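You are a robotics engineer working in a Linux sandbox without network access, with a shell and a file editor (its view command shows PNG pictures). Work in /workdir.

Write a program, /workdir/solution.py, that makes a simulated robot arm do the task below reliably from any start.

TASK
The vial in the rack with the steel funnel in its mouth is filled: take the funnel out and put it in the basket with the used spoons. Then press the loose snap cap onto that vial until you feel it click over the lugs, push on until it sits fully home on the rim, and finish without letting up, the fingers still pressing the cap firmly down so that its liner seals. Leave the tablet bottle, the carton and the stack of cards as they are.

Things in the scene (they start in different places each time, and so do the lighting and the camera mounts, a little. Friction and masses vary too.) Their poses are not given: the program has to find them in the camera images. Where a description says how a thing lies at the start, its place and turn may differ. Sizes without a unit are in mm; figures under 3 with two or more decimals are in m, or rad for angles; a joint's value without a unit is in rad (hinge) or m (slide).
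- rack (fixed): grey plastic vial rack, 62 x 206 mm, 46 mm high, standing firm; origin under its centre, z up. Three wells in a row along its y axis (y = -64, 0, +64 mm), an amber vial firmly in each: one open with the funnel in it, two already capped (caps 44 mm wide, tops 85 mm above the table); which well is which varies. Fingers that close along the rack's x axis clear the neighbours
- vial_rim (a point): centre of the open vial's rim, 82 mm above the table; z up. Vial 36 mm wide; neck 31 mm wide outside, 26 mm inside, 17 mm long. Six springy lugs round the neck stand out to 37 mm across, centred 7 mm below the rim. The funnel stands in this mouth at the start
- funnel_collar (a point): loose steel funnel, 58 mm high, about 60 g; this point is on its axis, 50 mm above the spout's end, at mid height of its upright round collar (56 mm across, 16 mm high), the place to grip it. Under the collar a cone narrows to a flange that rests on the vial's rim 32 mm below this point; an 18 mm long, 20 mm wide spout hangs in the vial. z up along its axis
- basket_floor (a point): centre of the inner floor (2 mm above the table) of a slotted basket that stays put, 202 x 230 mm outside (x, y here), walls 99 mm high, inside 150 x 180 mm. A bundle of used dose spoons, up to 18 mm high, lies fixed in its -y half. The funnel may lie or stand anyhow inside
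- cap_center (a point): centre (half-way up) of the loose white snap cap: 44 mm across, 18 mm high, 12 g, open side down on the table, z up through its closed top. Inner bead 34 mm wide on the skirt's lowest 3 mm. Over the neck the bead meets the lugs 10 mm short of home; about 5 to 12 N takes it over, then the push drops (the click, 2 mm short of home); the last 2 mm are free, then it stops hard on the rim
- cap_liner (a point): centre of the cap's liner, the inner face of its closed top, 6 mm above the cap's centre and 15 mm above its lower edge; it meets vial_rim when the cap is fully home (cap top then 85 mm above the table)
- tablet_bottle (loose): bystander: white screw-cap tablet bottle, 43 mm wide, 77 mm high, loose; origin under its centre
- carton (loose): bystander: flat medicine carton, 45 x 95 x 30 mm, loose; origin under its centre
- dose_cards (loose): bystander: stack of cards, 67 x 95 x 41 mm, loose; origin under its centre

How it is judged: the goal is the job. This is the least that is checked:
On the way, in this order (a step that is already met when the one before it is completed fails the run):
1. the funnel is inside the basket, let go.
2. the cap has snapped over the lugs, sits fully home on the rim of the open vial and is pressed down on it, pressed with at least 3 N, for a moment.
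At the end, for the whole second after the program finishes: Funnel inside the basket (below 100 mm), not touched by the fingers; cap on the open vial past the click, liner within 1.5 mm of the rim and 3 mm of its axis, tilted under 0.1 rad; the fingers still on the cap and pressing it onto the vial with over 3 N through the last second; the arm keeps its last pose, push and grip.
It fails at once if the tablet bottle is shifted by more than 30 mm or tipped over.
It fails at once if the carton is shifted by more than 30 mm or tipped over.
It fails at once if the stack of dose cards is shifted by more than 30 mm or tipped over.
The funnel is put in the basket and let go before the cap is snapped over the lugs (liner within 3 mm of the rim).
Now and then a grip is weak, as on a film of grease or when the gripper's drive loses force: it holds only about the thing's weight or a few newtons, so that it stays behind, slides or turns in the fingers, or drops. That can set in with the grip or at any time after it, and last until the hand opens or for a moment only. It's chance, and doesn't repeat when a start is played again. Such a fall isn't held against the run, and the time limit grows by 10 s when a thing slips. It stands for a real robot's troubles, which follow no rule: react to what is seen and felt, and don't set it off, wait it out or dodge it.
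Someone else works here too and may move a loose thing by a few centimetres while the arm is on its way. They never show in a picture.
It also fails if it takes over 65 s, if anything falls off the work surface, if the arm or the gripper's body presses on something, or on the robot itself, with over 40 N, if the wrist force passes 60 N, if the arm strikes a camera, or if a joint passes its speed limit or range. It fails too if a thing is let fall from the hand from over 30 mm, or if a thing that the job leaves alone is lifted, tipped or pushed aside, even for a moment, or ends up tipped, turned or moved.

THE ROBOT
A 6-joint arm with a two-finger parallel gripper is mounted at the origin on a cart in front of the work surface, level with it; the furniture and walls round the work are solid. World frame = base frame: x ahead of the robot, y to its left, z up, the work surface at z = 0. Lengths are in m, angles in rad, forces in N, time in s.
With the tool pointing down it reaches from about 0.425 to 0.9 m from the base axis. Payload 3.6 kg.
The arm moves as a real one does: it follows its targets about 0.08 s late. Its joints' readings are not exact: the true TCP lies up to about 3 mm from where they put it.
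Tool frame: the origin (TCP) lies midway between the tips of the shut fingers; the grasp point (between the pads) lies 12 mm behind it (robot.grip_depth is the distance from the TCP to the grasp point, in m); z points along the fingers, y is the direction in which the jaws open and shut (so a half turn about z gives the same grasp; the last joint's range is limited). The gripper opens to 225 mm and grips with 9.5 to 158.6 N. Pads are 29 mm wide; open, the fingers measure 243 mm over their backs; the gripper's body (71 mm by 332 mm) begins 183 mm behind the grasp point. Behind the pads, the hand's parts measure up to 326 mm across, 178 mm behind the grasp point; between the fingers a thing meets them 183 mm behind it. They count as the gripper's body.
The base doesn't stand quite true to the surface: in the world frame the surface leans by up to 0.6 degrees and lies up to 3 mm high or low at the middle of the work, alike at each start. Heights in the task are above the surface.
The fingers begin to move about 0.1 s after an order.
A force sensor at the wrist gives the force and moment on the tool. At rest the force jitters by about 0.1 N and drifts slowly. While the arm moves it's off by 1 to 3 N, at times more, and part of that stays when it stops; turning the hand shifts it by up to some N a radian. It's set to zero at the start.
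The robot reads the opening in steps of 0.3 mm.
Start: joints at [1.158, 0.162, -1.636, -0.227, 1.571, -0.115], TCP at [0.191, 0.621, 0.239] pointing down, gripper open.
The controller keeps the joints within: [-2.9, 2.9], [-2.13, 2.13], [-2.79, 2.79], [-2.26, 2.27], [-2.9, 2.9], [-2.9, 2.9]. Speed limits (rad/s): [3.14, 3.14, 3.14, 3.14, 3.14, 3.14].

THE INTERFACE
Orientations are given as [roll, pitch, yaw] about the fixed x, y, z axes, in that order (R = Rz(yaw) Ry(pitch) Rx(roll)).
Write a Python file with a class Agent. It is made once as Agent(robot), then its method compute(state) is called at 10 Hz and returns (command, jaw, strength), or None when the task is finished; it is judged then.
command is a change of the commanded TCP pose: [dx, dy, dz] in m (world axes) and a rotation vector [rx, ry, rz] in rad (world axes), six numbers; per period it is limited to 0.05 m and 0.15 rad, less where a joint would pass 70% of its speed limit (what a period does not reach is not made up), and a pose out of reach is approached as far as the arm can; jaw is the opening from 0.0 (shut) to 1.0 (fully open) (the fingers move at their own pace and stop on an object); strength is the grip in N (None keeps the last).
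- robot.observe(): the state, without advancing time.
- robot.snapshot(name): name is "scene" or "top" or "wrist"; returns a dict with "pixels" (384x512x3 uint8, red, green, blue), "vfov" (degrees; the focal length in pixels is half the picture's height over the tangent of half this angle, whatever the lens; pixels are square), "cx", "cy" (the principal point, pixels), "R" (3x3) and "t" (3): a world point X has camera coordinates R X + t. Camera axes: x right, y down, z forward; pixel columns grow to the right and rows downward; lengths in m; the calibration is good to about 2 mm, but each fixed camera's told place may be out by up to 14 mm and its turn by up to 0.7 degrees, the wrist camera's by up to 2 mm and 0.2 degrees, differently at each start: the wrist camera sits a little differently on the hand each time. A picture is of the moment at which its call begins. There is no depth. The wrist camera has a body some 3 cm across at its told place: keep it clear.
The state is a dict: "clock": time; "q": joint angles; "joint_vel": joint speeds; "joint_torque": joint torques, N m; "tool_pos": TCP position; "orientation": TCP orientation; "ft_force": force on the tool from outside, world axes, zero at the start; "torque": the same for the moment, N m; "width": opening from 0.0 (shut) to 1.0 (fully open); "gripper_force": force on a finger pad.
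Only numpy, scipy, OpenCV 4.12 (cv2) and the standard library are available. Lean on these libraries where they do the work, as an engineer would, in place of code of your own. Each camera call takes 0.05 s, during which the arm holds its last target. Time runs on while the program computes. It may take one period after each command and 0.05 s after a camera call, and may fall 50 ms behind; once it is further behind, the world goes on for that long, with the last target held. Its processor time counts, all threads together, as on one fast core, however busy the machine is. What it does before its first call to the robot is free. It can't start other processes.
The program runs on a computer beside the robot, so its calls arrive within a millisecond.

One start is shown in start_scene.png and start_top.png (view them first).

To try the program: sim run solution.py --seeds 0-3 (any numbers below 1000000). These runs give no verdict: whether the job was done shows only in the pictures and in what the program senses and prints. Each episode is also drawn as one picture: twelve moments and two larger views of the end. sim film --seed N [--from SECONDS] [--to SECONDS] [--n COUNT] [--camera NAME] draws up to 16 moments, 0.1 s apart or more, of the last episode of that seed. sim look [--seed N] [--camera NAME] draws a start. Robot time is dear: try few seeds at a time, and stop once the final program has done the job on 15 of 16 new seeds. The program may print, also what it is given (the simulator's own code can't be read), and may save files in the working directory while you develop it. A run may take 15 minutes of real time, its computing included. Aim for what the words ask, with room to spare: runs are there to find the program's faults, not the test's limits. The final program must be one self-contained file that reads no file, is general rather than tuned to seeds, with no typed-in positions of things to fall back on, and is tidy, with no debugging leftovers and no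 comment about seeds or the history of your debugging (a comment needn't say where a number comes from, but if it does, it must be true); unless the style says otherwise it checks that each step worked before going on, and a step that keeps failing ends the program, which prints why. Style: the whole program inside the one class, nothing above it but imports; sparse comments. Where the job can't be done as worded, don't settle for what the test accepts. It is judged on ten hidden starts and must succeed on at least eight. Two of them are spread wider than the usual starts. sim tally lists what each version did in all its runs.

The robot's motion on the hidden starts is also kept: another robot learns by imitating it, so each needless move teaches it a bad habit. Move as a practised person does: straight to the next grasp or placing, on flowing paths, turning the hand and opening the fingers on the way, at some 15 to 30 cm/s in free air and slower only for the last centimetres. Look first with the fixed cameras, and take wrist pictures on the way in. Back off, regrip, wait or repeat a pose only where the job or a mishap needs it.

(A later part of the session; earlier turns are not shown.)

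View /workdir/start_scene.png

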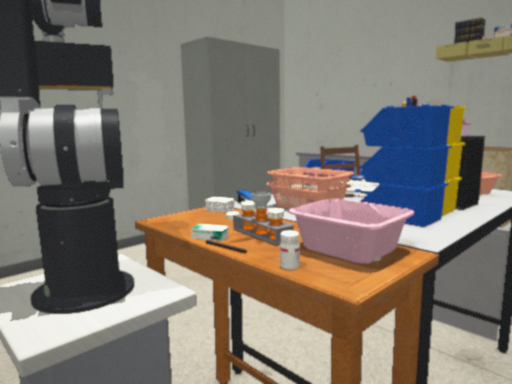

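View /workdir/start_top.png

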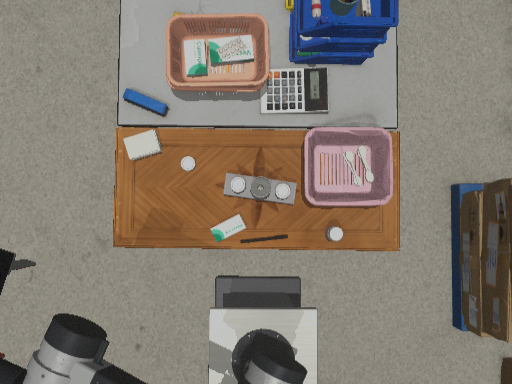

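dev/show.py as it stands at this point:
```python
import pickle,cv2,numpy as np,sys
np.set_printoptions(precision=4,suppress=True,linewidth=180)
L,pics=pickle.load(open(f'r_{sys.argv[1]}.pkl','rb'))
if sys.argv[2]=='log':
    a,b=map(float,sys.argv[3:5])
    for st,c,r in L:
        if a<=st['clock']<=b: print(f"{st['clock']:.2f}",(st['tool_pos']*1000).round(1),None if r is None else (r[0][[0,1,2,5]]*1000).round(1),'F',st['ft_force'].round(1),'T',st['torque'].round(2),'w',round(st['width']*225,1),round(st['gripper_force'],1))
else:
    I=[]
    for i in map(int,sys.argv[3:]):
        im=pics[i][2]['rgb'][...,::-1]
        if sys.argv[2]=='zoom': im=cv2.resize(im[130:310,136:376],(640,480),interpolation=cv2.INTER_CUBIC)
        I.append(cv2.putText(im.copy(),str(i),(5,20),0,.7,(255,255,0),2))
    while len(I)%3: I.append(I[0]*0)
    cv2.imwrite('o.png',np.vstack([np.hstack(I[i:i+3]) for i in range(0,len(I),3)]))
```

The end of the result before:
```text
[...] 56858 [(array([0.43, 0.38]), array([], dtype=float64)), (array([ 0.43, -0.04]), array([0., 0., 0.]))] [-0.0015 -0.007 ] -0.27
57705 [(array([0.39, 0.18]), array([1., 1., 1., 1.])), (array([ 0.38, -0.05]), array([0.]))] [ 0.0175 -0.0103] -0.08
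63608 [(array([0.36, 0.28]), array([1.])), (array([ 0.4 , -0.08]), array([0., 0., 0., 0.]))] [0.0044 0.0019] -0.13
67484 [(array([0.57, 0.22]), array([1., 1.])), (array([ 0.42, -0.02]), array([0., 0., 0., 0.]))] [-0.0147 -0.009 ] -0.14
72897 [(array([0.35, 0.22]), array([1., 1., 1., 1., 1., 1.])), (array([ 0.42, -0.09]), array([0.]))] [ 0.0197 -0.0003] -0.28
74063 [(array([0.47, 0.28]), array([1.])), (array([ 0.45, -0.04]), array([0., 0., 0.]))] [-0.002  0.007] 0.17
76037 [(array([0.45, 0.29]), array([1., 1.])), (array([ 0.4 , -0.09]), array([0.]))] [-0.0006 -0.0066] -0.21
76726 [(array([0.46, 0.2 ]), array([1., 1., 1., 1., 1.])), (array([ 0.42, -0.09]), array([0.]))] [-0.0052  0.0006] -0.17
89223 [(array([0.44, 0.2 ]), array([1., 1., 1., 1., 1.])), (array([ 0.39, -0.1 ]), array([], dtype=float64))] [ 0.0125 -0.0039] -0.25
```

```bash
cd /workdir; cat solution.py | head -330; cd dev; python3 show.py 46500 full 0 3 5
```

```bash
cd /workdir; tail -n +331 solution.py
```

View /workdir/dev/o.png

```text
import cv2
import numpy as np
from scipy.optimize import least_squares
from scipy.spatial.transform import Rotation


class Agent:
    DT = 0.1
    STROKE = 0.225
    SPEED, ACCEL = 0.28, 0.6
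    GRID = 0.004
    CORNER = np.array([0.2, -0.64])
    WELLS = np.array([-0.064, 0.0, 0.064])
    CAP_R, CAP_H, HOME_TOP = 0.022, 0.018, 0.085
    COLLAR_R, COLLAR_Z = 0.028, 0.114
    BOTTLE_H, BASKET_H = 0.077, 0.099
    TIP_Z = 0.006
    FIRM = 16.0
    SENSOR_ARM = 0.37
    TRIES = 4

    class Failed(Exception):
        pass

    class Slipped(Exception):
        pass

    def __init__(self, robot):
        cv2.setNumThreads(1)
        self.robot = robot
        self.state = robot.observe()
        self.cmd = self.tcp.copy()
        self.yaw = self.state["orientation"][2]
        self.vel = np.zeros(3)
        self.spin = 0.0
        self.opening, self.strength = self.STROKE, 20.0
        self.held = None
        self.sightings = []
        self.shift = np.zeros(2)
        self.level = 0.0
        self.trim = np.zeros(2)
        self.funnel_seen = False
        self.plan = self.job()

    def compute(self, state):
        self.state = state
        try:
            return next(self.plan, None)
        except self.Failed as why:
            print("Stopped:", why)
            return None

    @property
    def tcp(self):
        return np.array(self.state["tool_pos"])

    @property
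    def gap(self):
        return self.state["width"] * self.STROKE

    @property
    def push(self):
        return self.state["ft_force"][2]

    def note(self, *a):
        pass

    # ---- pictures

    def picture(self, name):
        tcp = np.array(self.robot.observe()["tool_pos"])
        shot = self.robot.snapshot(name)
        f = shot["pixels"].shape[0] / 2 / np.tan(np.radians(shot["vfov"]) / 2)
        K = np.array([[f, 0, shot["cx"]], [0, f, shot["cy"]], [0, 0, 1]])
        R, t = np.array(shot["R"]), np.array(shot["t"])
        return {"rgb": shot["pixels"], "P": K @ np.c_[R, t], "eye": -R.T @ t, "tcp": tcp,
                "speed": np.linalg.norm(self.vel[:2])}

    @staticmethod
    def plan_view(pic, z, corner, res, size):
        """The picture redrawn on the level plane at height z; columns along x, rows along y."""
        H = pic["P"] @ np.array([[res, 0, corner[0]], [0, res, corner[1]], [0, 0, z], [0, 0, 1]])
        flags = cv2.INTER_LINEAR | cv2.WARP_INVERSE_MAP
        return cv2.warpPerspective(pic["rgb"], H, size, flags=flags).astype(np.float32)

    @staticmethod
    def along_ray(eye, xy, z_from, z_to):
        return eye[:2] + (xy - eye[:2]) * (eye[2] - z_to) / (eye[2] - z_from)

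    @staticmethod
    def axis(angle):
        return np.array([np.cos(angle), np.sin(angle)])

    @staticmethod
    def in_view(pic, xy, z):
        u, v, w = pic["P"] @ np.r_[xy, z, 1]
        return 20 < u / w < 492 and 20 < v / w < 282

    @staticmethod
    def not_wood(rgb):
        return np.clip((rgb[..., 2] / (rgb[..., 0] + 1) - 0.45) / 0.25, 0, 1)

    @staticmethod
    def largest_hull(mask):
        outlines, _ = cv2.findContours(mask.astype(np.uint8), cv2.RETR_EXTERNAL, cv2.CHAIN_APPROX_SIMPLE)
        if not outlines:
            raise Agent.Failed("the table or the basket is not in the top picture")
        return cv2.convexHull(max(outlines, key=cv2.contourArea))

    @staticmethod
    def contrast(mask, inner, outer):
        return cv2.filter2D(mask, -1, (inner / inner.sum() - outer / outer.sum()).astype(np.float32))

    def overhead(self, pic):
        """Maps of what is not wood, what is pink and the brightness, at the height of the rack's top."""
        rgb = self.plan_view(pic, 0.046, self.CORNER, self.GRID, (180, 320))
        r, g, b = rgb.transpose(2, 0, 1)
        pink = ((r + b) / 2 - g > 0.07 * (g + 10)) & (b > 0.85 * g) & (r > 0.95 * b)
        return self.not_wood(rgb), cv2.morphologyEx(pink.astype(np.uint8), cv2.MORPH_OPEN, np.ones((3, 3))), g

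    def survey(self):
        pic = self.picture("top")
        other, pink, light = self.first_view = self.overhead(pic)
        self.table = cv2.fillConvexPoly(np.zeros_like(pink), self.largest_hull((other < 0.2) & (light > 20)), 1)
        rim = self.largest_hull(pink)
        self.in_basket = cv2.fillConvexPoly(np.zeros_like(pink), rim, 1)
        centre, _, turn = cv2.minAreaRect(rim)
        self.basket = self.along_ray(pic["eye"], self.CORNER + self.GRID * np.array(centre), 0.046, self.BASKET_H)
        self.basket_yaw = np.radians((turn + 45) % 90 - 45)
        self.things = other * self.table * (1 - self.in_basket)

        x0, y0, w, h = cv2.boundingRect(self.table)
        things = np.pad(self.things[y0:y0 + h, x0:x0 + w], 8)
        origin = self.CORNER + self.GRID * (np.array([x0, y0]) - 8)
        u, v = np.meshgrid(*[np.arange(-30, 31) * self.GRID] * 2)
        fits = []
        for yaw in np.radians(np.arange(-90, 90, 5)):
            c, s = self.axis(yaw)
            out = np.maximum(abs(u * c + v * s) - 0.031, abs(v * c - u * s) - 0.103)
            _, score, _, at = cv2.minMaxLoc(self.contrast(things, out < 0, (out > 0) & (out < 0.012)))
            fits.append((score, yaw, at))
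        score, yaw, at = max(fits)
        if score < 0.5:
            raise self.Failed("no rack in the top picture")
        self.rack = self.rack_from_top = np.r_[origin + self.GRID * np.array(at), yaw]
        whiteness = [np.percentile(self.plan_view(pic, self.HOME_TOP, self.well(k) - 0.015, 0.003, (11, 11)).min(2), 70)
                     for k in range(3)]
        self.open_well = int(np.argmin(whiteness))

        # The cap and the bottle's lid look alike from above; the wrist camera tells them apart.
        d = np.hypot(u, v)[21:-21, 21:-21]
        roundness = self.contrast(things, d < 0.020, (d > 0.026) & (d < 0.034))
        self.discs = []
        for _ in range(2):
            _, score, _, at = cv2.minMaxLoc(roundness)
            self.discs.append({"xy": origin + self.GRID * np.array(at), "bare": []})
            cv2.circle(roundness, at, 9, 0, -1)
        self.top_eye = pic["eye"]
        self.white = max(whiteness)
        self.vacated = np.zeros_like(pink)

    def well(self, k, rack=None):
        rack = self.rack if rack is None else rack
        return rack[:2] + self.WELLS[k] * self.axis(rack[2] + np.pi / 2)

    def find_disc(self, pic, guess, z, reach, radius=CAP_R):
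        """Centre of a light disc at height z within reach of the guess, or None."""
        res = 0.001
        n = int((radius + reach) / res) + 8
        grey = self.plan_view(pic, z, guess - n * res, res, (2 * n + 1,) * 2).min(2)
        light = np.log(cv2.GaussianBlur(grey, (0, 0), 0.7) + 40)
        gx, gy = cv2.Sobel(light, -1, 1, 0, scale=1 / 8), cv2.Sobel(light, -1, 0, 1, scale=1 / 8)
        norm = np.hypot(gx, gy) + 0.02
        m = int(radius / res) + 3
        u, v = np.meshgrid(*[np.arange(-m, m + 1, dtype=np.float32)] * 2)
        d = np.hypot(u, v) + 1e-6
        ring = np.exp(-(d - radius / res) ** 2 / 2)
        ring /= ring.sum() * d
        votes = -cv2.filter2D(gx / norm, -1, ring * u) - cv2.filter2D(gy / norm, -1, ring * v)
        near = cv2.circle(np.zeros(votes.shape, np.uint8), (n, n), int(reach / res), 1, -1)
        _, score, _, at = cv2.minMaxLoc(votes, near)

        if score < 0.3:
            return None

        rays = self.axis(np.linspace(0, 2 * np.pi, 72, endpoint=False)).T
        far = rays @ (pic["eye"][:2] - guess - (np.array(at) - n) * res) < 0.06 * (pic["eye"][2] - z)
        fit, on_edge = self.fit_outline(grey, np.r_[at, radius / res], rays)
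        share = on_edge[far].mean()
        if fit[2] * res > radius + 0.0003:
            # In shadow the skirt merges with the top on the camera's side; the far outline is still true.
            fit, on_edge = self.fit_outline(grey, np.r_[at, radius / res], rays[far])
            share = on_edge.mean()
        self.note("disc", round(z, 4), (guess + (fit[:2] - n) * res).round(4), round(fit[2], 2), round(share, 2), round(score, 2), len(on_edge))
        if share < 0.55 or not -0.0025 < fit[2] * res - radius < 0.0012:
            return None
        return guess + (fit[:2] - n) * res

    @staticmethod
    def fit_outline(grey, circle, rays):
        """Fits a circle to the steepest fall in brightness along each ray; also says which rays agree."""
        A = np.c_[rays, np.ones(len(rays))]
        for span in (4, 3):
            r = np.arange(-span, span + 0.01, 0.25)
            points = circle[:2] + rays[:, None] * (circle[2] + r)[None, :, None]
            profile = cv2.remap(grey, points.astype(np.float32), None, cv2.INTER_CUBIC)
            fall = profile[:, :-8] - profile[:, 8:]
            peak = fall.argmax(1)
            valid = (peak > 0) & (peak < fall.shape[1] - 1) & (fall.max(1) > 8)
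            crest = np.clip(fall - 0.7 * fall.max(1, keepdims=True), 1e-6, None)
            edge = crest @ r[4:-4] / crest.sum(1)
            weight = valid * 1.0
            for _ in range(6):
                change = np.linalg.lstsq(A * weight[:, None], edge * weight, rcond=None)[0]
                miss = edge - A @ change
                weight = valid / (1 + (miss / 0.5) ** 2)
            circle = circle + change
        return circle, valid & (abs(miss) < 0.6)

    def see_rack(self, pic):
        """Refits the rack's pose and height to all sightings of its two capped vials."""
        z = self.HOME_TOP + self.level
        reach = 0.012 if self.sightings else 0.032
        seen = {}
        for k in {0, 1, 2} - {self.open_well}:
            if self.in_view(pic, self.well(k), z):
                xy = self.find_disc(pic, self.well(k), z, reach)
                if xy is not None:
                    seen[k] = xy
                    self.sightings.append((k, pic["eye"], xy, z, 0.0004 + 0.008 * pic["speed"]))
        if not seen:
            return seen

        def misfit(x):
            misses = [(self.along_ray(eye, xy, z, self.HOME_TOP + x[3]) - self.well(k, x)) / sigma
                      for k, eye, xy, z, sigma in self.sightings]
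            return np.r_[np.ravel(misses), (x[2] - self.rack_from_top[2]) / 0.05, x[3] / 0.003]

        x = least_squares(misfit, np.r_[self.rack, self.level], loss="soft_l1", x_scale=[1, 1, 10, 1], max_nfev=15).x
        self.rack, self.level = x[:3], x[3]
        self.shift = self.rack[:2] - self.rack_from_top[:2]
        self.note("rack", x.round(4))
        return seen

    def see_discs(self, pic):
        """Seen at a slant the bottle's body shows beside its lid; beside the cap there is bare wood."""
        z = (self.CAP_H + self.BOTTLE_H) / 2
        for disc in self.discs:
            guess = disc["xy"] + self.shift
            if not self.in_view(pic, guess, self.BOTTLE_H):
                continue
            xy = self.find_disc(pic, guess, z, 0.045 if self.sightings else 0.06, radius=0.021)
            if xy is None:
                continue
            lean = (pic["eye"][:2] - xy) / (pic["eye"][2] - z)
            if np.linalg.norm(lean) > 0.15:
                beside = xy + lean * (0.045 + self.CAP_R / np.linalg.norm(lean))
                rgb = self.plan_view(pic, z, beside - 0.002, 0.001, (5, 5))
                disc["bare"].append(np.mean(self.not_wood(rgb) < 0.5))

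    def see_open_vial(self, pic):
        """Whether the amber mouth of the open vial shows, with neither funnel nor cap on it."""
        rgb = self.plan_view(pic, 0.082 + self.level, self.well(self.open_well) - 0.012, 0.002, (13, 13))
        return np.mean(rgb[..., 2] < 0.6 * rgb[..., 0]) > 0.4

    def newcomers(self):
        """Solid patches in a new top picture that were not in the first: (place, mask, brightness, in the basket)."""
        other, pink, light = self.overhead(self.picture("top"))
        was_other, was_pink, was_light = self.first_view
        darker = light < 0.8 * cv2.morphologyEx(was_light, cv2.MORPH_CLOSE, np.ones((3, 3)))
        on_table = ((was_other < 0.5) | (self.vacated > 0)) & (self.table > self.in_basket)
        in_basket = (self.in_basket > pink) & ((was_pink > 0) | darker)
        new = ((other > 0.5) & (on_table | in_basket)).astype(np.uint8)
        new = cv2.morphologyEx(cv2.medianBlur(new, 3), cv2.MORPH_OPEN, np.ones((3, 3)))
        count, labels, stats, centres = cv2.connectedComponentsWithStats(new)
        found = []
        for i in range(1, count):
            if 45 < stats[i, cv2.CC_STAT_AREA] < 300:
                mask = labels == i
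                found.append({"xy": self.to_world(centres[i], 0.025), "mask": mask,
                              "white": np.median(light[mask]) > 0.85 * self.white,
                              "in_basket": self.in_basket[mask].mean() > 0.5})
                self.note("new", stats[i, 4], found[-1]["xy"].round(3), np.median(light[mask]), self.white, found[-1]["in_basket"])
        return found

    def to_world(self, cell, z):
        return self.along_ray(self.top_eye, self.CORNER + self.GRID * np.array(cell), 0.046, z) + self.shift

    def to_cell(self, xy, z):
        return (self.along_ray(self.top_eye, xy - self.shift, z, 0.046) - self.CORNER) / self.GRID

    def fallen_funnel_pose(self, mask):
        """The collar's centre and the direction of the spout; the direction is None if the funnel is upright."""
        u, v = np.meshgrid(*[np.arange(-16, 17) * self.GRID] * 2)
        shapes = [(None, np.hypot(u, v) < 0.029)]
        for angle in np.radians(np.arange(0, 360, 10)):
            c, s = self.axis(angle)
            along, across = u * c + v * s, v * c - u * s
            outline = np.interp(along, [-0.019, -0.015, -0.007, 0.008, 0.03, 0.048, 0.05],
                                [0, 0.019, 0.029, 0.029, 0.014, 0.01, 0])
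            shapes.append((angle, abs(across) < outline))
        fits = []
        for angle, shape in shapes:
            _, common, _, at = cv2.minMaxLoc(cv2.filter2D(mask.astype(np.float32), -1, shape.astype(np.float32)))
            fits.append((common / (shape.sum() + mask.sum() - common), at, angle))
        _, at, angle = max(fits, key=lambda fit: fit[0])
        self.note("funnel fit", _, fits[0][0], angle)
        return self.to_world(at, 0.025), angle

    def clearest(self, grasps):
        """Of the grasps (xy, yaw, opening, cost), the cheapest at which the open fingers come down clear of things."""
        solid = cv2.morphologyEx(self.things, cv2.MORPH_OPEN, np.ones((3, 3))) > 0.5
        obstacles = (solid & (self.vacated == 0)) | (self.in_basket > 0)
        room = cv2.distanceTransform((~obstacles).astype(np.uint8), cv2.DIST_L2, 3) * self.GRID

        def clearance(xy, yaw, opening):
            c, s = self.axis(yaw)
            pads = np.array([(a, b * (opening / 2 + 0.006)) for a in (-0.015, 0, 0.015) for b in (-1, 1)])
            cells = self.to_cell(xy + pads @ [[c, s], [-s, c]], 0.05).round().astype(int)
            return min(room[cells[:, 1], cells[:, 0]].min(), 0.018)

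        xy, yaw, opening, _ = max(grasps, key=lambda grasp: clearance(*grasp[:3]) - 0.004 * grasp[3])
        if clearance(xy, yaw, opening) < 0.006:
            raise self.Failed("there is no room for the fingers")
        self.opening = opening
        return xy, self.within_wrist(yaw, xy)

    def round_grasps(self, xy, preferred, openings):
        return [(xy, preferred + turn, opening, abs(turn) + i)
                for turn in np.arange(-6, 6) * np.pi / 12 for i, opening in enumerate(openings)]
```

```text

    # ---- motion

    def step(self, delta=(0, 0, 0), turn=0.0):
        self.vel, self.spin = np.array(delta) / self.DT, turn / self.DT
        self.cmd = self.cmd + delta
        self.yaw += turn
        yield np.r_[delta, 0, 0, turn], self.opening / self.STROKE, self.strength
        if self.held and self.gap < self.held - 0.008:
            raise self.Slipped

    def brake(self, distance, decel):
        """The speed from which the motion stops within the distance."""
        h = decel * self.DT / 2
        return min(np.sqrt(2 * decel * abs(distance) + h * h) - h, abs(distance) / self.DT)

    def travel(self, aim, leave=0.0, cruise=0.0, entry=0.0, slope=1.0, guard=np.inf):
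        """One flowing move: up to `leave`, across at `cruise`, down a slope to `entry`, then straight to the goal.
        aim(left) gives the goal and the yaw anew each period. Returns False if the hand meets `guard` newtons."""
        left = np.inf
        free = False
        for _ in range(120):
            goal, yaw = aim(left)
            to_go = goal - self.cmd
            across, left = np.linalg.norm(to_go[:2]), np.linalg.norm(to_go)
            if left < 0.0004 and abs(yaw - self.yaw) < 0.005:
                return True
            if self.vel[2] < 0 and self.cmd[2] < entry and self.push > guard:
                yield from self.step(self.tcp - self.cmd + [0, 0, 0.001])
                self.vel = np.zeros(3)
                return False
            free = free or self.cmd[2] + self.vel[2] * self.DT >= leave
            if not free:
                height = max(cruise, leave + 0.002)
            elif across < 0.006 and abs(yaw - self.yaw) < 0.1:
                height = goal[2]
            else:
                height = max(goal[2], min(max(cruise, entry), entry + slope * across))
            climb = height - self.cmd[2]
            want = np.r_[to_go[:2] / max(across, 1e-9) * min(self.SPEED, self.brake(across, 0.45)) * free,
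                         np.sign(climb) * min(0.22, self.brake(climb, 0.6 if climb > 0 or across > 0.006 else 0.3))]
            want *= min(1, self.SPEED / max(np.linalg.norm(want), 1e-9))
            change = want - self.vel
            limit = min(self.ACCEL * self.DT, 0.015 + np.linalg.norm(self.vel))
            change[:2] *= min(1, limit / max(np.linalg.norm(change[:2]), 1e-9))
            change[2] = np.clip(change[2], -limit, limit)
            spin = np.sign(yaw - self.yaw) * min(1.0, self.brake(yaw - self.yaw, 2.0)) * free
            spin = np.clip(spin, self.spin - 0.25, self.spin + 0.25)
            yield from self.step((self.vel + change) * self.DT, spin * self.DT)
        raise self.Failed("a move did not arrive")

    def go_to(self, goal, yaw=None, **path):
        yaw = self.yaw if yaw is None else yaw
        return (yield from self.travel(lambda left: (np.array(goal), yaw), **path))

    def within_wrist(self, yaw, xy):
        """Of the yaws that give the same grasp, the nearest that the last joint reaches at xy."""
        bearing = np.arctan2(xy[1], xy[0])
        return min((y for y in yaw + np.pi * np.arange(-2, 3) if abs(y - bearing) < 2.75),
                   key=lambda y: abs(y - self.yaw))

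    @staticmethod
    def at_marks(marks, action):
        """A function of the distance left that calls action once as each mark is passed."""
        marks = list(marks)

        def check(left):
            if marks and left < marks[0]:
                marks[:] = [m for m in marks if m <= left]
                action()
        return check

    def grip(self, strength, low, high, meanwhile=None):
        """Closes the fingers; True if they hold something of a width between low and high."""
        opening, self.opening, self.strength = self.opening, 0.0, strength
        for i in range(15):
            before = self.gap
            yield from self.step()
            if i == 1 and meanwhile:
                meanwhile()
            if i >= 2 and (self.state["gripper_force"] > 0.9 * strength or abs(before - self.gap) < 0.0005):
                break
        if np.linalg.norm(self.cmd[:2] - self.tcp[:2]) > 0.002 and np.linalg.norm(self.state["ft_force"]) < 4:
            self.cmd[:2] = self.tcp[:2]
        self.note("grip", self.cmd - self.tcp, self.gap, self.state["gripper_force"])
        if low < self.gap < high and self.state["gripper_force"] > 0.5 * strength:
            self.held = self.gap
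            return True
        yield from self.release(opening)
        return False

    def release(self, opening):
        """Opens the fingers, coming to a stop if the arm still moves."""
        self.held, self.opening = None, opening
        for _ in range(20):
            speed = np.linalg.norm(self.vel)
            yield from self.step(self.vel * self.DT * max(0, 1 - 0.09 / max(speed, 1e-9)))
            if self.gap > opening - 0.006 and not self.vel.any():
                return
        raise self.Failed("the fingers did not open")

    def stand_aside(self, side):
        """Clears the top camera's view of the table under the hand and returns what has newly come to lie there."""
        y = side * min(max(side * self.cmd[1], 0.0) + 0.22, 0.42) + 0.04
        yield from self.go_to((0.48, y, 0.16), np.pi / 2, leave=0.13, cruise=0.16)
        before = self.newcomers()
        for _ in range(8):
            for _ in range(3):
                yield from self.step()
            now = self.newcomers()
            if all(any((a["mask"] ^ b["mask"]).sum() < 0.15 * a["mask"].sum() for b in before) for a in now):
                break
            before = now
        return now

    @property
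    def rack_grip(self):
        return self.within_wrist(self.rack[2] + np.pi / 2, self.well(self.open_well))

    def entry_height(self, xy):
        """How low the hand may be before it is right over a thing on the table."""
        tall = [self.well(k) for k in range(3)] + [self.bottle]
        near = np.linalg.norm(np.array(tall) - xy, axis=1).min() < 0.11 or np.linalg.norm(self.basket - xy) < 0.22
        return 0.11 if near else 0.055

    # ---- the job

    def job(self):
        self.survey()
        yield from self.remove_funnel()
        yield from self.fit_cap()

    def look_round(self):
        pic = self.picture("wrist")
        self.see_rack(pic)
        self.see_discs(pic)

    def name_discs(self):
        bottle, cap = sorted(self.discs, key=lambda disc: max(disc["bare"], default=0.5))
        if not cap["bare"] and not bottle["bare"]:
            raise self.Failed("the cap cannot be told from the bottle")
        self.note("heights", [d["bare"] for d in (cap, bottle)])
        self.cap = self.along_ray(self.top_eye, cap["xy"], 0.046, self.CAP_H) + self.shift
        self.bottle = bottle["xy"] + self.shift

    def remove_funnel(self, lost=False):
        for _ in range(self.TRIES):
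            fallen = None
            if lost:
                self.name_discs()
                found = [thing for thing in (yield from self.stand_aside(+1)) if thing["in_basket"] or not thing["white"]]
                fallen = max(found, key=lambda thing: thing["mask"].sum(), default=None)
                if fallen and fallen["in_basket"]:
                    self.funnel_seen = True
                    return
                if not fallen and self.see_open_vial(self.picture("top")):
                    raise self.Failed("the funnel cannot be seen anywhere")
            try:
                lowest = yield from (self.take_fallen_funnel(fallen) if fallen else self.take_funnel())
                if self.held:
                    yield from self.put_in_basket(lowest)
                    return
                print("No hold on the funnel")
            except self.Slipped:
                print("The funnel slipped")
                yield from self.release(0.082)
            near_vial = np.linalg.norm(self.cmd[:2] - self.well(self.open_well)) < 0.06
            lost = bool(fallen) or not near_vial or self.see_open_vial(self.picture("wrist"))
        raise self.Failed("the funnel could not be brought to the basket")

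    def take_funnel(self):
        """Grips the collar; returns how far the funnel reaches below the fingertips."""
        self.opening = 0.082
        look = self.at_marks((0.36, 0.22, 0.09, 0.035), self.look_round)

        def aim(left):
            look(left)
            if left < 0.02 and not self.sightings:
                raise self.Failed("the wrist camera does not find the rack")
            return np.r_[self.well(self.open_well), self.COLLAR_Z + self.level - self.robot.grip_depth], self.rack_grip

        span = np.linalg.norm(self.well(self.open_well) - self.cmd[:2])
        slope = max(self.cmd[2] - 0.14, 0) / max(span, 0.01)
        leave = 0.135 if span > 0.01 else 0
        if (yield from self.travel(aim, leave=leave, cruise=self.cmd[2], entry=0.14, slope=slope, guard=10)):
            yield from self.grip(15, 0.05, 0.062, self.look_round)
        return 0.05 - self.robot.grip_depth

    def take_fallen_funnel(self, fallen):
        xy, spout = self.fallen_funnel_pose(fallen["mask"])
        if spout is None:
            grasps = self.round_grasps(xy, self.yaw, (0.082, 0.072))
        else:
            grasps = [(xy, spout + turn, 0.08, 2 * abs(turn)) for turn in (0, -0.25, 0.25, -0.5, 0.5)]
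            grasps += [(xy + 0.016 * self.axis(spout), spout + np.pi / 2 + turn, 0.092, 1.5 + abs(turn))
                       for turn in (0, -0.3, 0.3)]
        xy, yaw = self.clearest([(at + aside * self.axis(yaw), yaw, opening, cost + 100 * abs(aside))
                                 for at, yaw, opening, cost in grasps for aside in (0, -0.009, 0.009)])
        goal = np.r_[xy, 0.004 + self.level]
        entry = max(self.entry_height(xy), 0.075)
        if (yield from self.go_to(goal, yaw, leave=0.11, cruise=0.14, entry=entry, guard=8)):
            yield from self.grip(20, 0.03, 0.072)
        c, s = self.axis(self.basket_yaw)
        local = np.array([[c, s], [-s, c]]) @ (xy - self.basket - self.shift)
        beyond = abs(local) - (0.101, 0.115)
        if self.held and beyond.max() < 0.036:
            # It lies under the basket's overhanging rim.
            out = np.sign(local) * (beyond == beyond.max()) * (0.038 - beyond.max())
            yield from self.go_to(goal + np.r_[out @ [[c, s], [-s, c]], 0.02])
        return 0.01

    def put_in_basket(self, lowest):
        across = self.basket_yaw + np.pi / 2
        spot = self.basket + self.shift + 0.035 * self.axis(across)
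        square = across + np.pi / 2 * np.round((self.yaw - across) / (np.pi / 2))
        yaw = min(square + np.clip(self.yaw - square, -0.3, 0.3), np.arctan2(spot[1], spot[0]) + 2.75)
        goal = np.r_[spot, 0.007 + lowest + self.level]
        look = self.at_marks((np.linalg.norm(spot - self.cmd[:2]) - 0.02, 0.03), self.look_round)

        def aim(left):
            look(np.linalg.norm(spot - self.cmd[:2]))
            return goal, yaw

        yield from self.travel(aim, leave=0.138, cruise=0.168, entry=0.155, guard=8)
        if self.tcp[2] - goal[2] > 0.025:
            raise self.Failed("the funnel met something above the basket's floor")
        yield from self.release(0.076)

    def fit_cap(self):
        self.name_discs()
        cv2.circle(self.vacated, tuple(self.to_cell(self.cap, self.CAP_H).round().astype(int)), 8, 1, -1)
        for _ in range(self.TRIES):
            try:
                yield from self.take_cap()
                if self.held and not self.funnel_seen:
                    print("The funnel is not seen in the basket")
                    yield from self.release(0.076)
                    yield from self.remove_funnel(lost=True)
                    continue
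                if not self.held:
                    print("No hold on the cap")
                else:
                    yield from self.bring_cap()
                    outcome = yield from self.press_held()
                    if outcome == "home":
                        return
                    print("The cap has shifted in the fingers")
                    if outcome == "blocked":
                        yield from self.set_cap_down()
                    else:
                        yield from self.release(0.06)
                        break
            except self.Slipped:
                print("The cap slipped")
            yield from self.release(0.076)
            if (yield from self.find_cap_again()):
                break
        else:
            raise self.Failed("the cap could not be put on the vial")
        if (yield from self.press_from_above()) != "home":
            raise self.Failed("the cap does not go home on the vial")

    def find_cap_again(self):
        """True if the cap sits on the vial; otherwise finds it on the table."""
        well = self.well(self.open_well)
        yield from self.step()
        pic = self.picture("wrist")
        if np.linalg.norm(self.cmd[:2] - well) < 0.02:
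            if self.find_disc(pic, well, 0.092 + self.level, 0.008) is not None:
                return True
        elif np.linalg.norm(self.cmd[:2] - self.cap) < 0.08 and self.see_cap(pic):
            return False
        found = [thing for thing in (yield from self.stand_aside(-1)) if not thing["in_basket"]]
        if found:
            self.cap = max(found, key=lambda thing: (thing["white"], thing["mask"].sum()))["xy"]
            return False
        if self.see_open_vial(self.picture("top")):
            raise self.Failed("the cap fell and cannot be seen")
        return True

    def see_cap(self, pic):
        if not self.in_view(pic, self.cap, self.CAP_H):
            return False
        xy = self.find_disc(pic, self.cap, self.CAP_H + self.level, 0.06)
        lid = self.along_ray(pic["eye"], self.bottle, self.BOTTLE_H, self.CAP_H)
        if xy is None or np.linalg.norm(xy - lid) < 0.02:
            return False
        self.cap = xy
        return True

    def take_cap(self):
        _, yaw = self.clearest(self.round_grasps(self.cap, self.rack_grip, (0.076, 0.062)))

        def see():
            nonlocal yaw
            before = self.cap
            pic = self.picture("wrist")
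            self.see_rack(pic)
            if self.see_cap(pic) and np.linalg.norm(self.cap - before) > 0.008:
                _, yaw = self.clearest(self.round_grasps(self.cap, yaw, (0.076, 0.062)))

        look = self.at_marks((0.22, 0.13, 0.08, 0.04), see)

        def aim(left):
            look(left)
            return np.r_[self.cap, self.TIP_Z + self.level], yaw

        far = np.linalg.norm(self.cap - self.cmd[:2]) > 0.07
        entry = self.entry_height(self.cap) if far else 0.04
        if not (yield from self.travel(aim, leave=0.105 if far else 0, cruise=0.13 if far else 0, entry=entry, guard=8)):
            return
        if (yield from self.grip(60, 0.04, 0.047, self.check_funnel)):
            self.cap_top, self.cap_yaw = self.CAP_H + self.level - self.tcp[2], self.yaw
            self.offset = None
            self.see_held_cap(self.picture("wrist"))

    def check_funnel(self):
        if not self.funnel_seen:
            self.funnel_seen = any(thing["in_basket"] for thing in self.newcomers())
            self.note("funnel seen", self.funnel_seen)

    def see_held_cap(self, pic):
        """Measures where the cap's axis lies in the hand. A later shift along the line of sight is a slide."""
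        tcp, (c, s) = pic["tcp"], self.axis(self.yaw)
        z = tcp[2] + self.cap_top
        xy = self.find_disc(pic, tcp[:2], z, 0.014)
        if xy is None:
            return
        offset = np.array([[c, s], [-s, c]]) @ (xy - tcp[:2])
        if self.offset is None or offset[0] < self.offset[0] - 0.0013:
            self.offset = offset
        elif offset[0] > self.offset[0] + 0.0013:
            lean = (pic["eye"][:2] - xy) @ (c, s) / (pic["eye"][2] - z)
            self.cap_top -= (offset[0] - self.offset[0]) / lean
        self.note("offset", offset, self.cap_top)

    def see_both(self):
        """The held cap and the capped vials in one picture, so that the camera's own error cancels."""
        pic = self.picture("wrist")
        seen = self.see_rack(pic)
        if seen:
            self.trim = np.mean([xy - self.well(k) for k, xy in seen.items()], axis=0)
        self.see_held_cap(pic)

    def over_vial(self, short):
        """The TCP position that puts the held cap on the vial's axis, `short` of home."""
        c, s = self.axis(self.rack_grip)
        offset = np.zeros(2) if self.offset is None else self.offset @ [[c, s], [-s, c]]
        return np.r_[self.well(self.open_well) + self.trim - offset, self.HOME_TOP + self.level + short - self.cap_top]

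    def bring_cap(self):
        look = self.at_marks((0.02,), self.see_both)

        def aim(left):
            look(left)
            return self.over_vial(0.025), self.rack_grip

        leave = self.entry_height(self.cap)
        yield from self.travel(aim, leave=leave, cruise=0.125, entry=0.11)

    def press_held(self):
        """Presses the held cap on. Where it lands on the rim, it is lifted a little and moved towards the contact."""
        self.see_both()
        home = self.over_vial(0)
        self.rest = self.load()
        for _ in range(3):
            outcome = yield from self.press(home)
            if outcome != "blocked":
                return outcome
            contact = yield from self.contact_point()
            self.note("contact", contact)
            if np.linalg.norm(contact) < 0.006 or self.tcp[2] > home[2] + 0.025:
                break
            print("The cap landed on the rim")
            home[:2] += 0.0022 * contact / np.linalg.norm(contact)
            yield from self.go_to(np.r_[home[:2], self.tcp[2] + 0.016], leave=self.tcp[2] + 0.006)
            for _ in range(2):
                yield from self.step()
        return "blocked"

    def load(self):
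        return np.r_[self.state["ft_force"], self.state["torque"]]

    def contact_point(self):
        """Where, from the tool's axis, the push is borne."""
        loads = []
        for _ in range(4):
            yield from self.step()
            loads.append(self.load() - self.rest)
        fx, fy, fz, mx, my, _ = np.mean(loads, axis=0)
        return np.array([-my - self.SENSOR_ARM * fx, mx - self.SENSOR_ARM * fy]) / max(fz, 5.0)

    def set_cap_down(self):
        """Back on the table the cap lies level again and can be gripped afresh."""
        goal = np.r_[self.cap, self.TIP_Z + self.level + 0.015]
        yield from self.go_to(goal, self.cap_yaw, leave=0.115, cruise=0.13, entry=self.entry_height(self.cap))
        yield from self.step()
        rest = self.push
        while self.cmd[2] > goal[2] - 0.015 and self.push - rest < 3:
            yield from self.step((0, 0, -0.001))

    def press_from_above(self):
        """For a cap that has left the grip on the vial's neck: the shut fingertips press it home."""
        home = np.r_[self.well(self.open_well) + self.trim, self.HOME_TOP + self.level]
        far = np.linalg.norm(home[:2] - self.cmd[:2]) > 0.01
        yield from self.go_to(home + [0, 0, 0.026], self.rack_grip, leave=0.105, cruise=0.125 * far, entry=0.115 * far)
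        self.opening = 0.0
        for _ in range(10):
            yield from self.step()
            if self.gap < 0.01:
                break
        self.rest = self.load()
        return (yield from self.press(home))

    def press(self, home):
        """Pushes down through the click to a firm stop at `home` and keeps the push: "home".
        Otherwise "blocked" if the cap stops above the lugs, or "loose" if it is on the neck but shifts in the grip."""
        peak, peak_at, clicked, firm = 0.0, 0.0, False, 0
        side = home[:2] - self.cmd[:2]
        for _ in range(70):
            short, force = self.tcp[2] - home[2], self.push - self.rest[2]
            if short > 0.016 and abs(force) < 2 and peak < 2.5:
                self.rest = (self.rest + self.load()) / 2
            if force > peak and not clicked:
                peak, peak_at = force, short
            clicked = clicked or (peak > 2.5 and force < peak / 3 and short < peak_at - 0.003)
            self.note("press", round(short * 1000, 2), round(force, 1), self.state["ft_force"].round(1), ((home[:2] - self.tcp[:2]) * 1000).round(2), clicked, round(self.state["gripper_force"]))
            seated = short < (0.0025 if self.held else 0.004)
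            if short < -0.005:
                return "loose"
            if (not seated and force > 20) or self.push > 35:
                return "loose" if clicked and short < 0.011 else "blocked"
            firm = firm + 1 if seated and force > self.FIRM - 2 else 0
            if firm == 4:
                return "home" if clicked or not self.held else "loose"
            if firm:
                down = min(0, (self.FIRM + 6 - force) * 3e-5)
            elif short > 0.02 and force < 2:
                down = 0.0016
            elif seated:
                down = min((self.FIRM - force) * 4e-5, 0.0008)
            else:
                down = np.clip((22 - force) * 5.5e-5, 0.0002, 0.0012)
            yield from self.step(np.r_[side, -down])
            side = np.zeros(2)
        return "loose"
```

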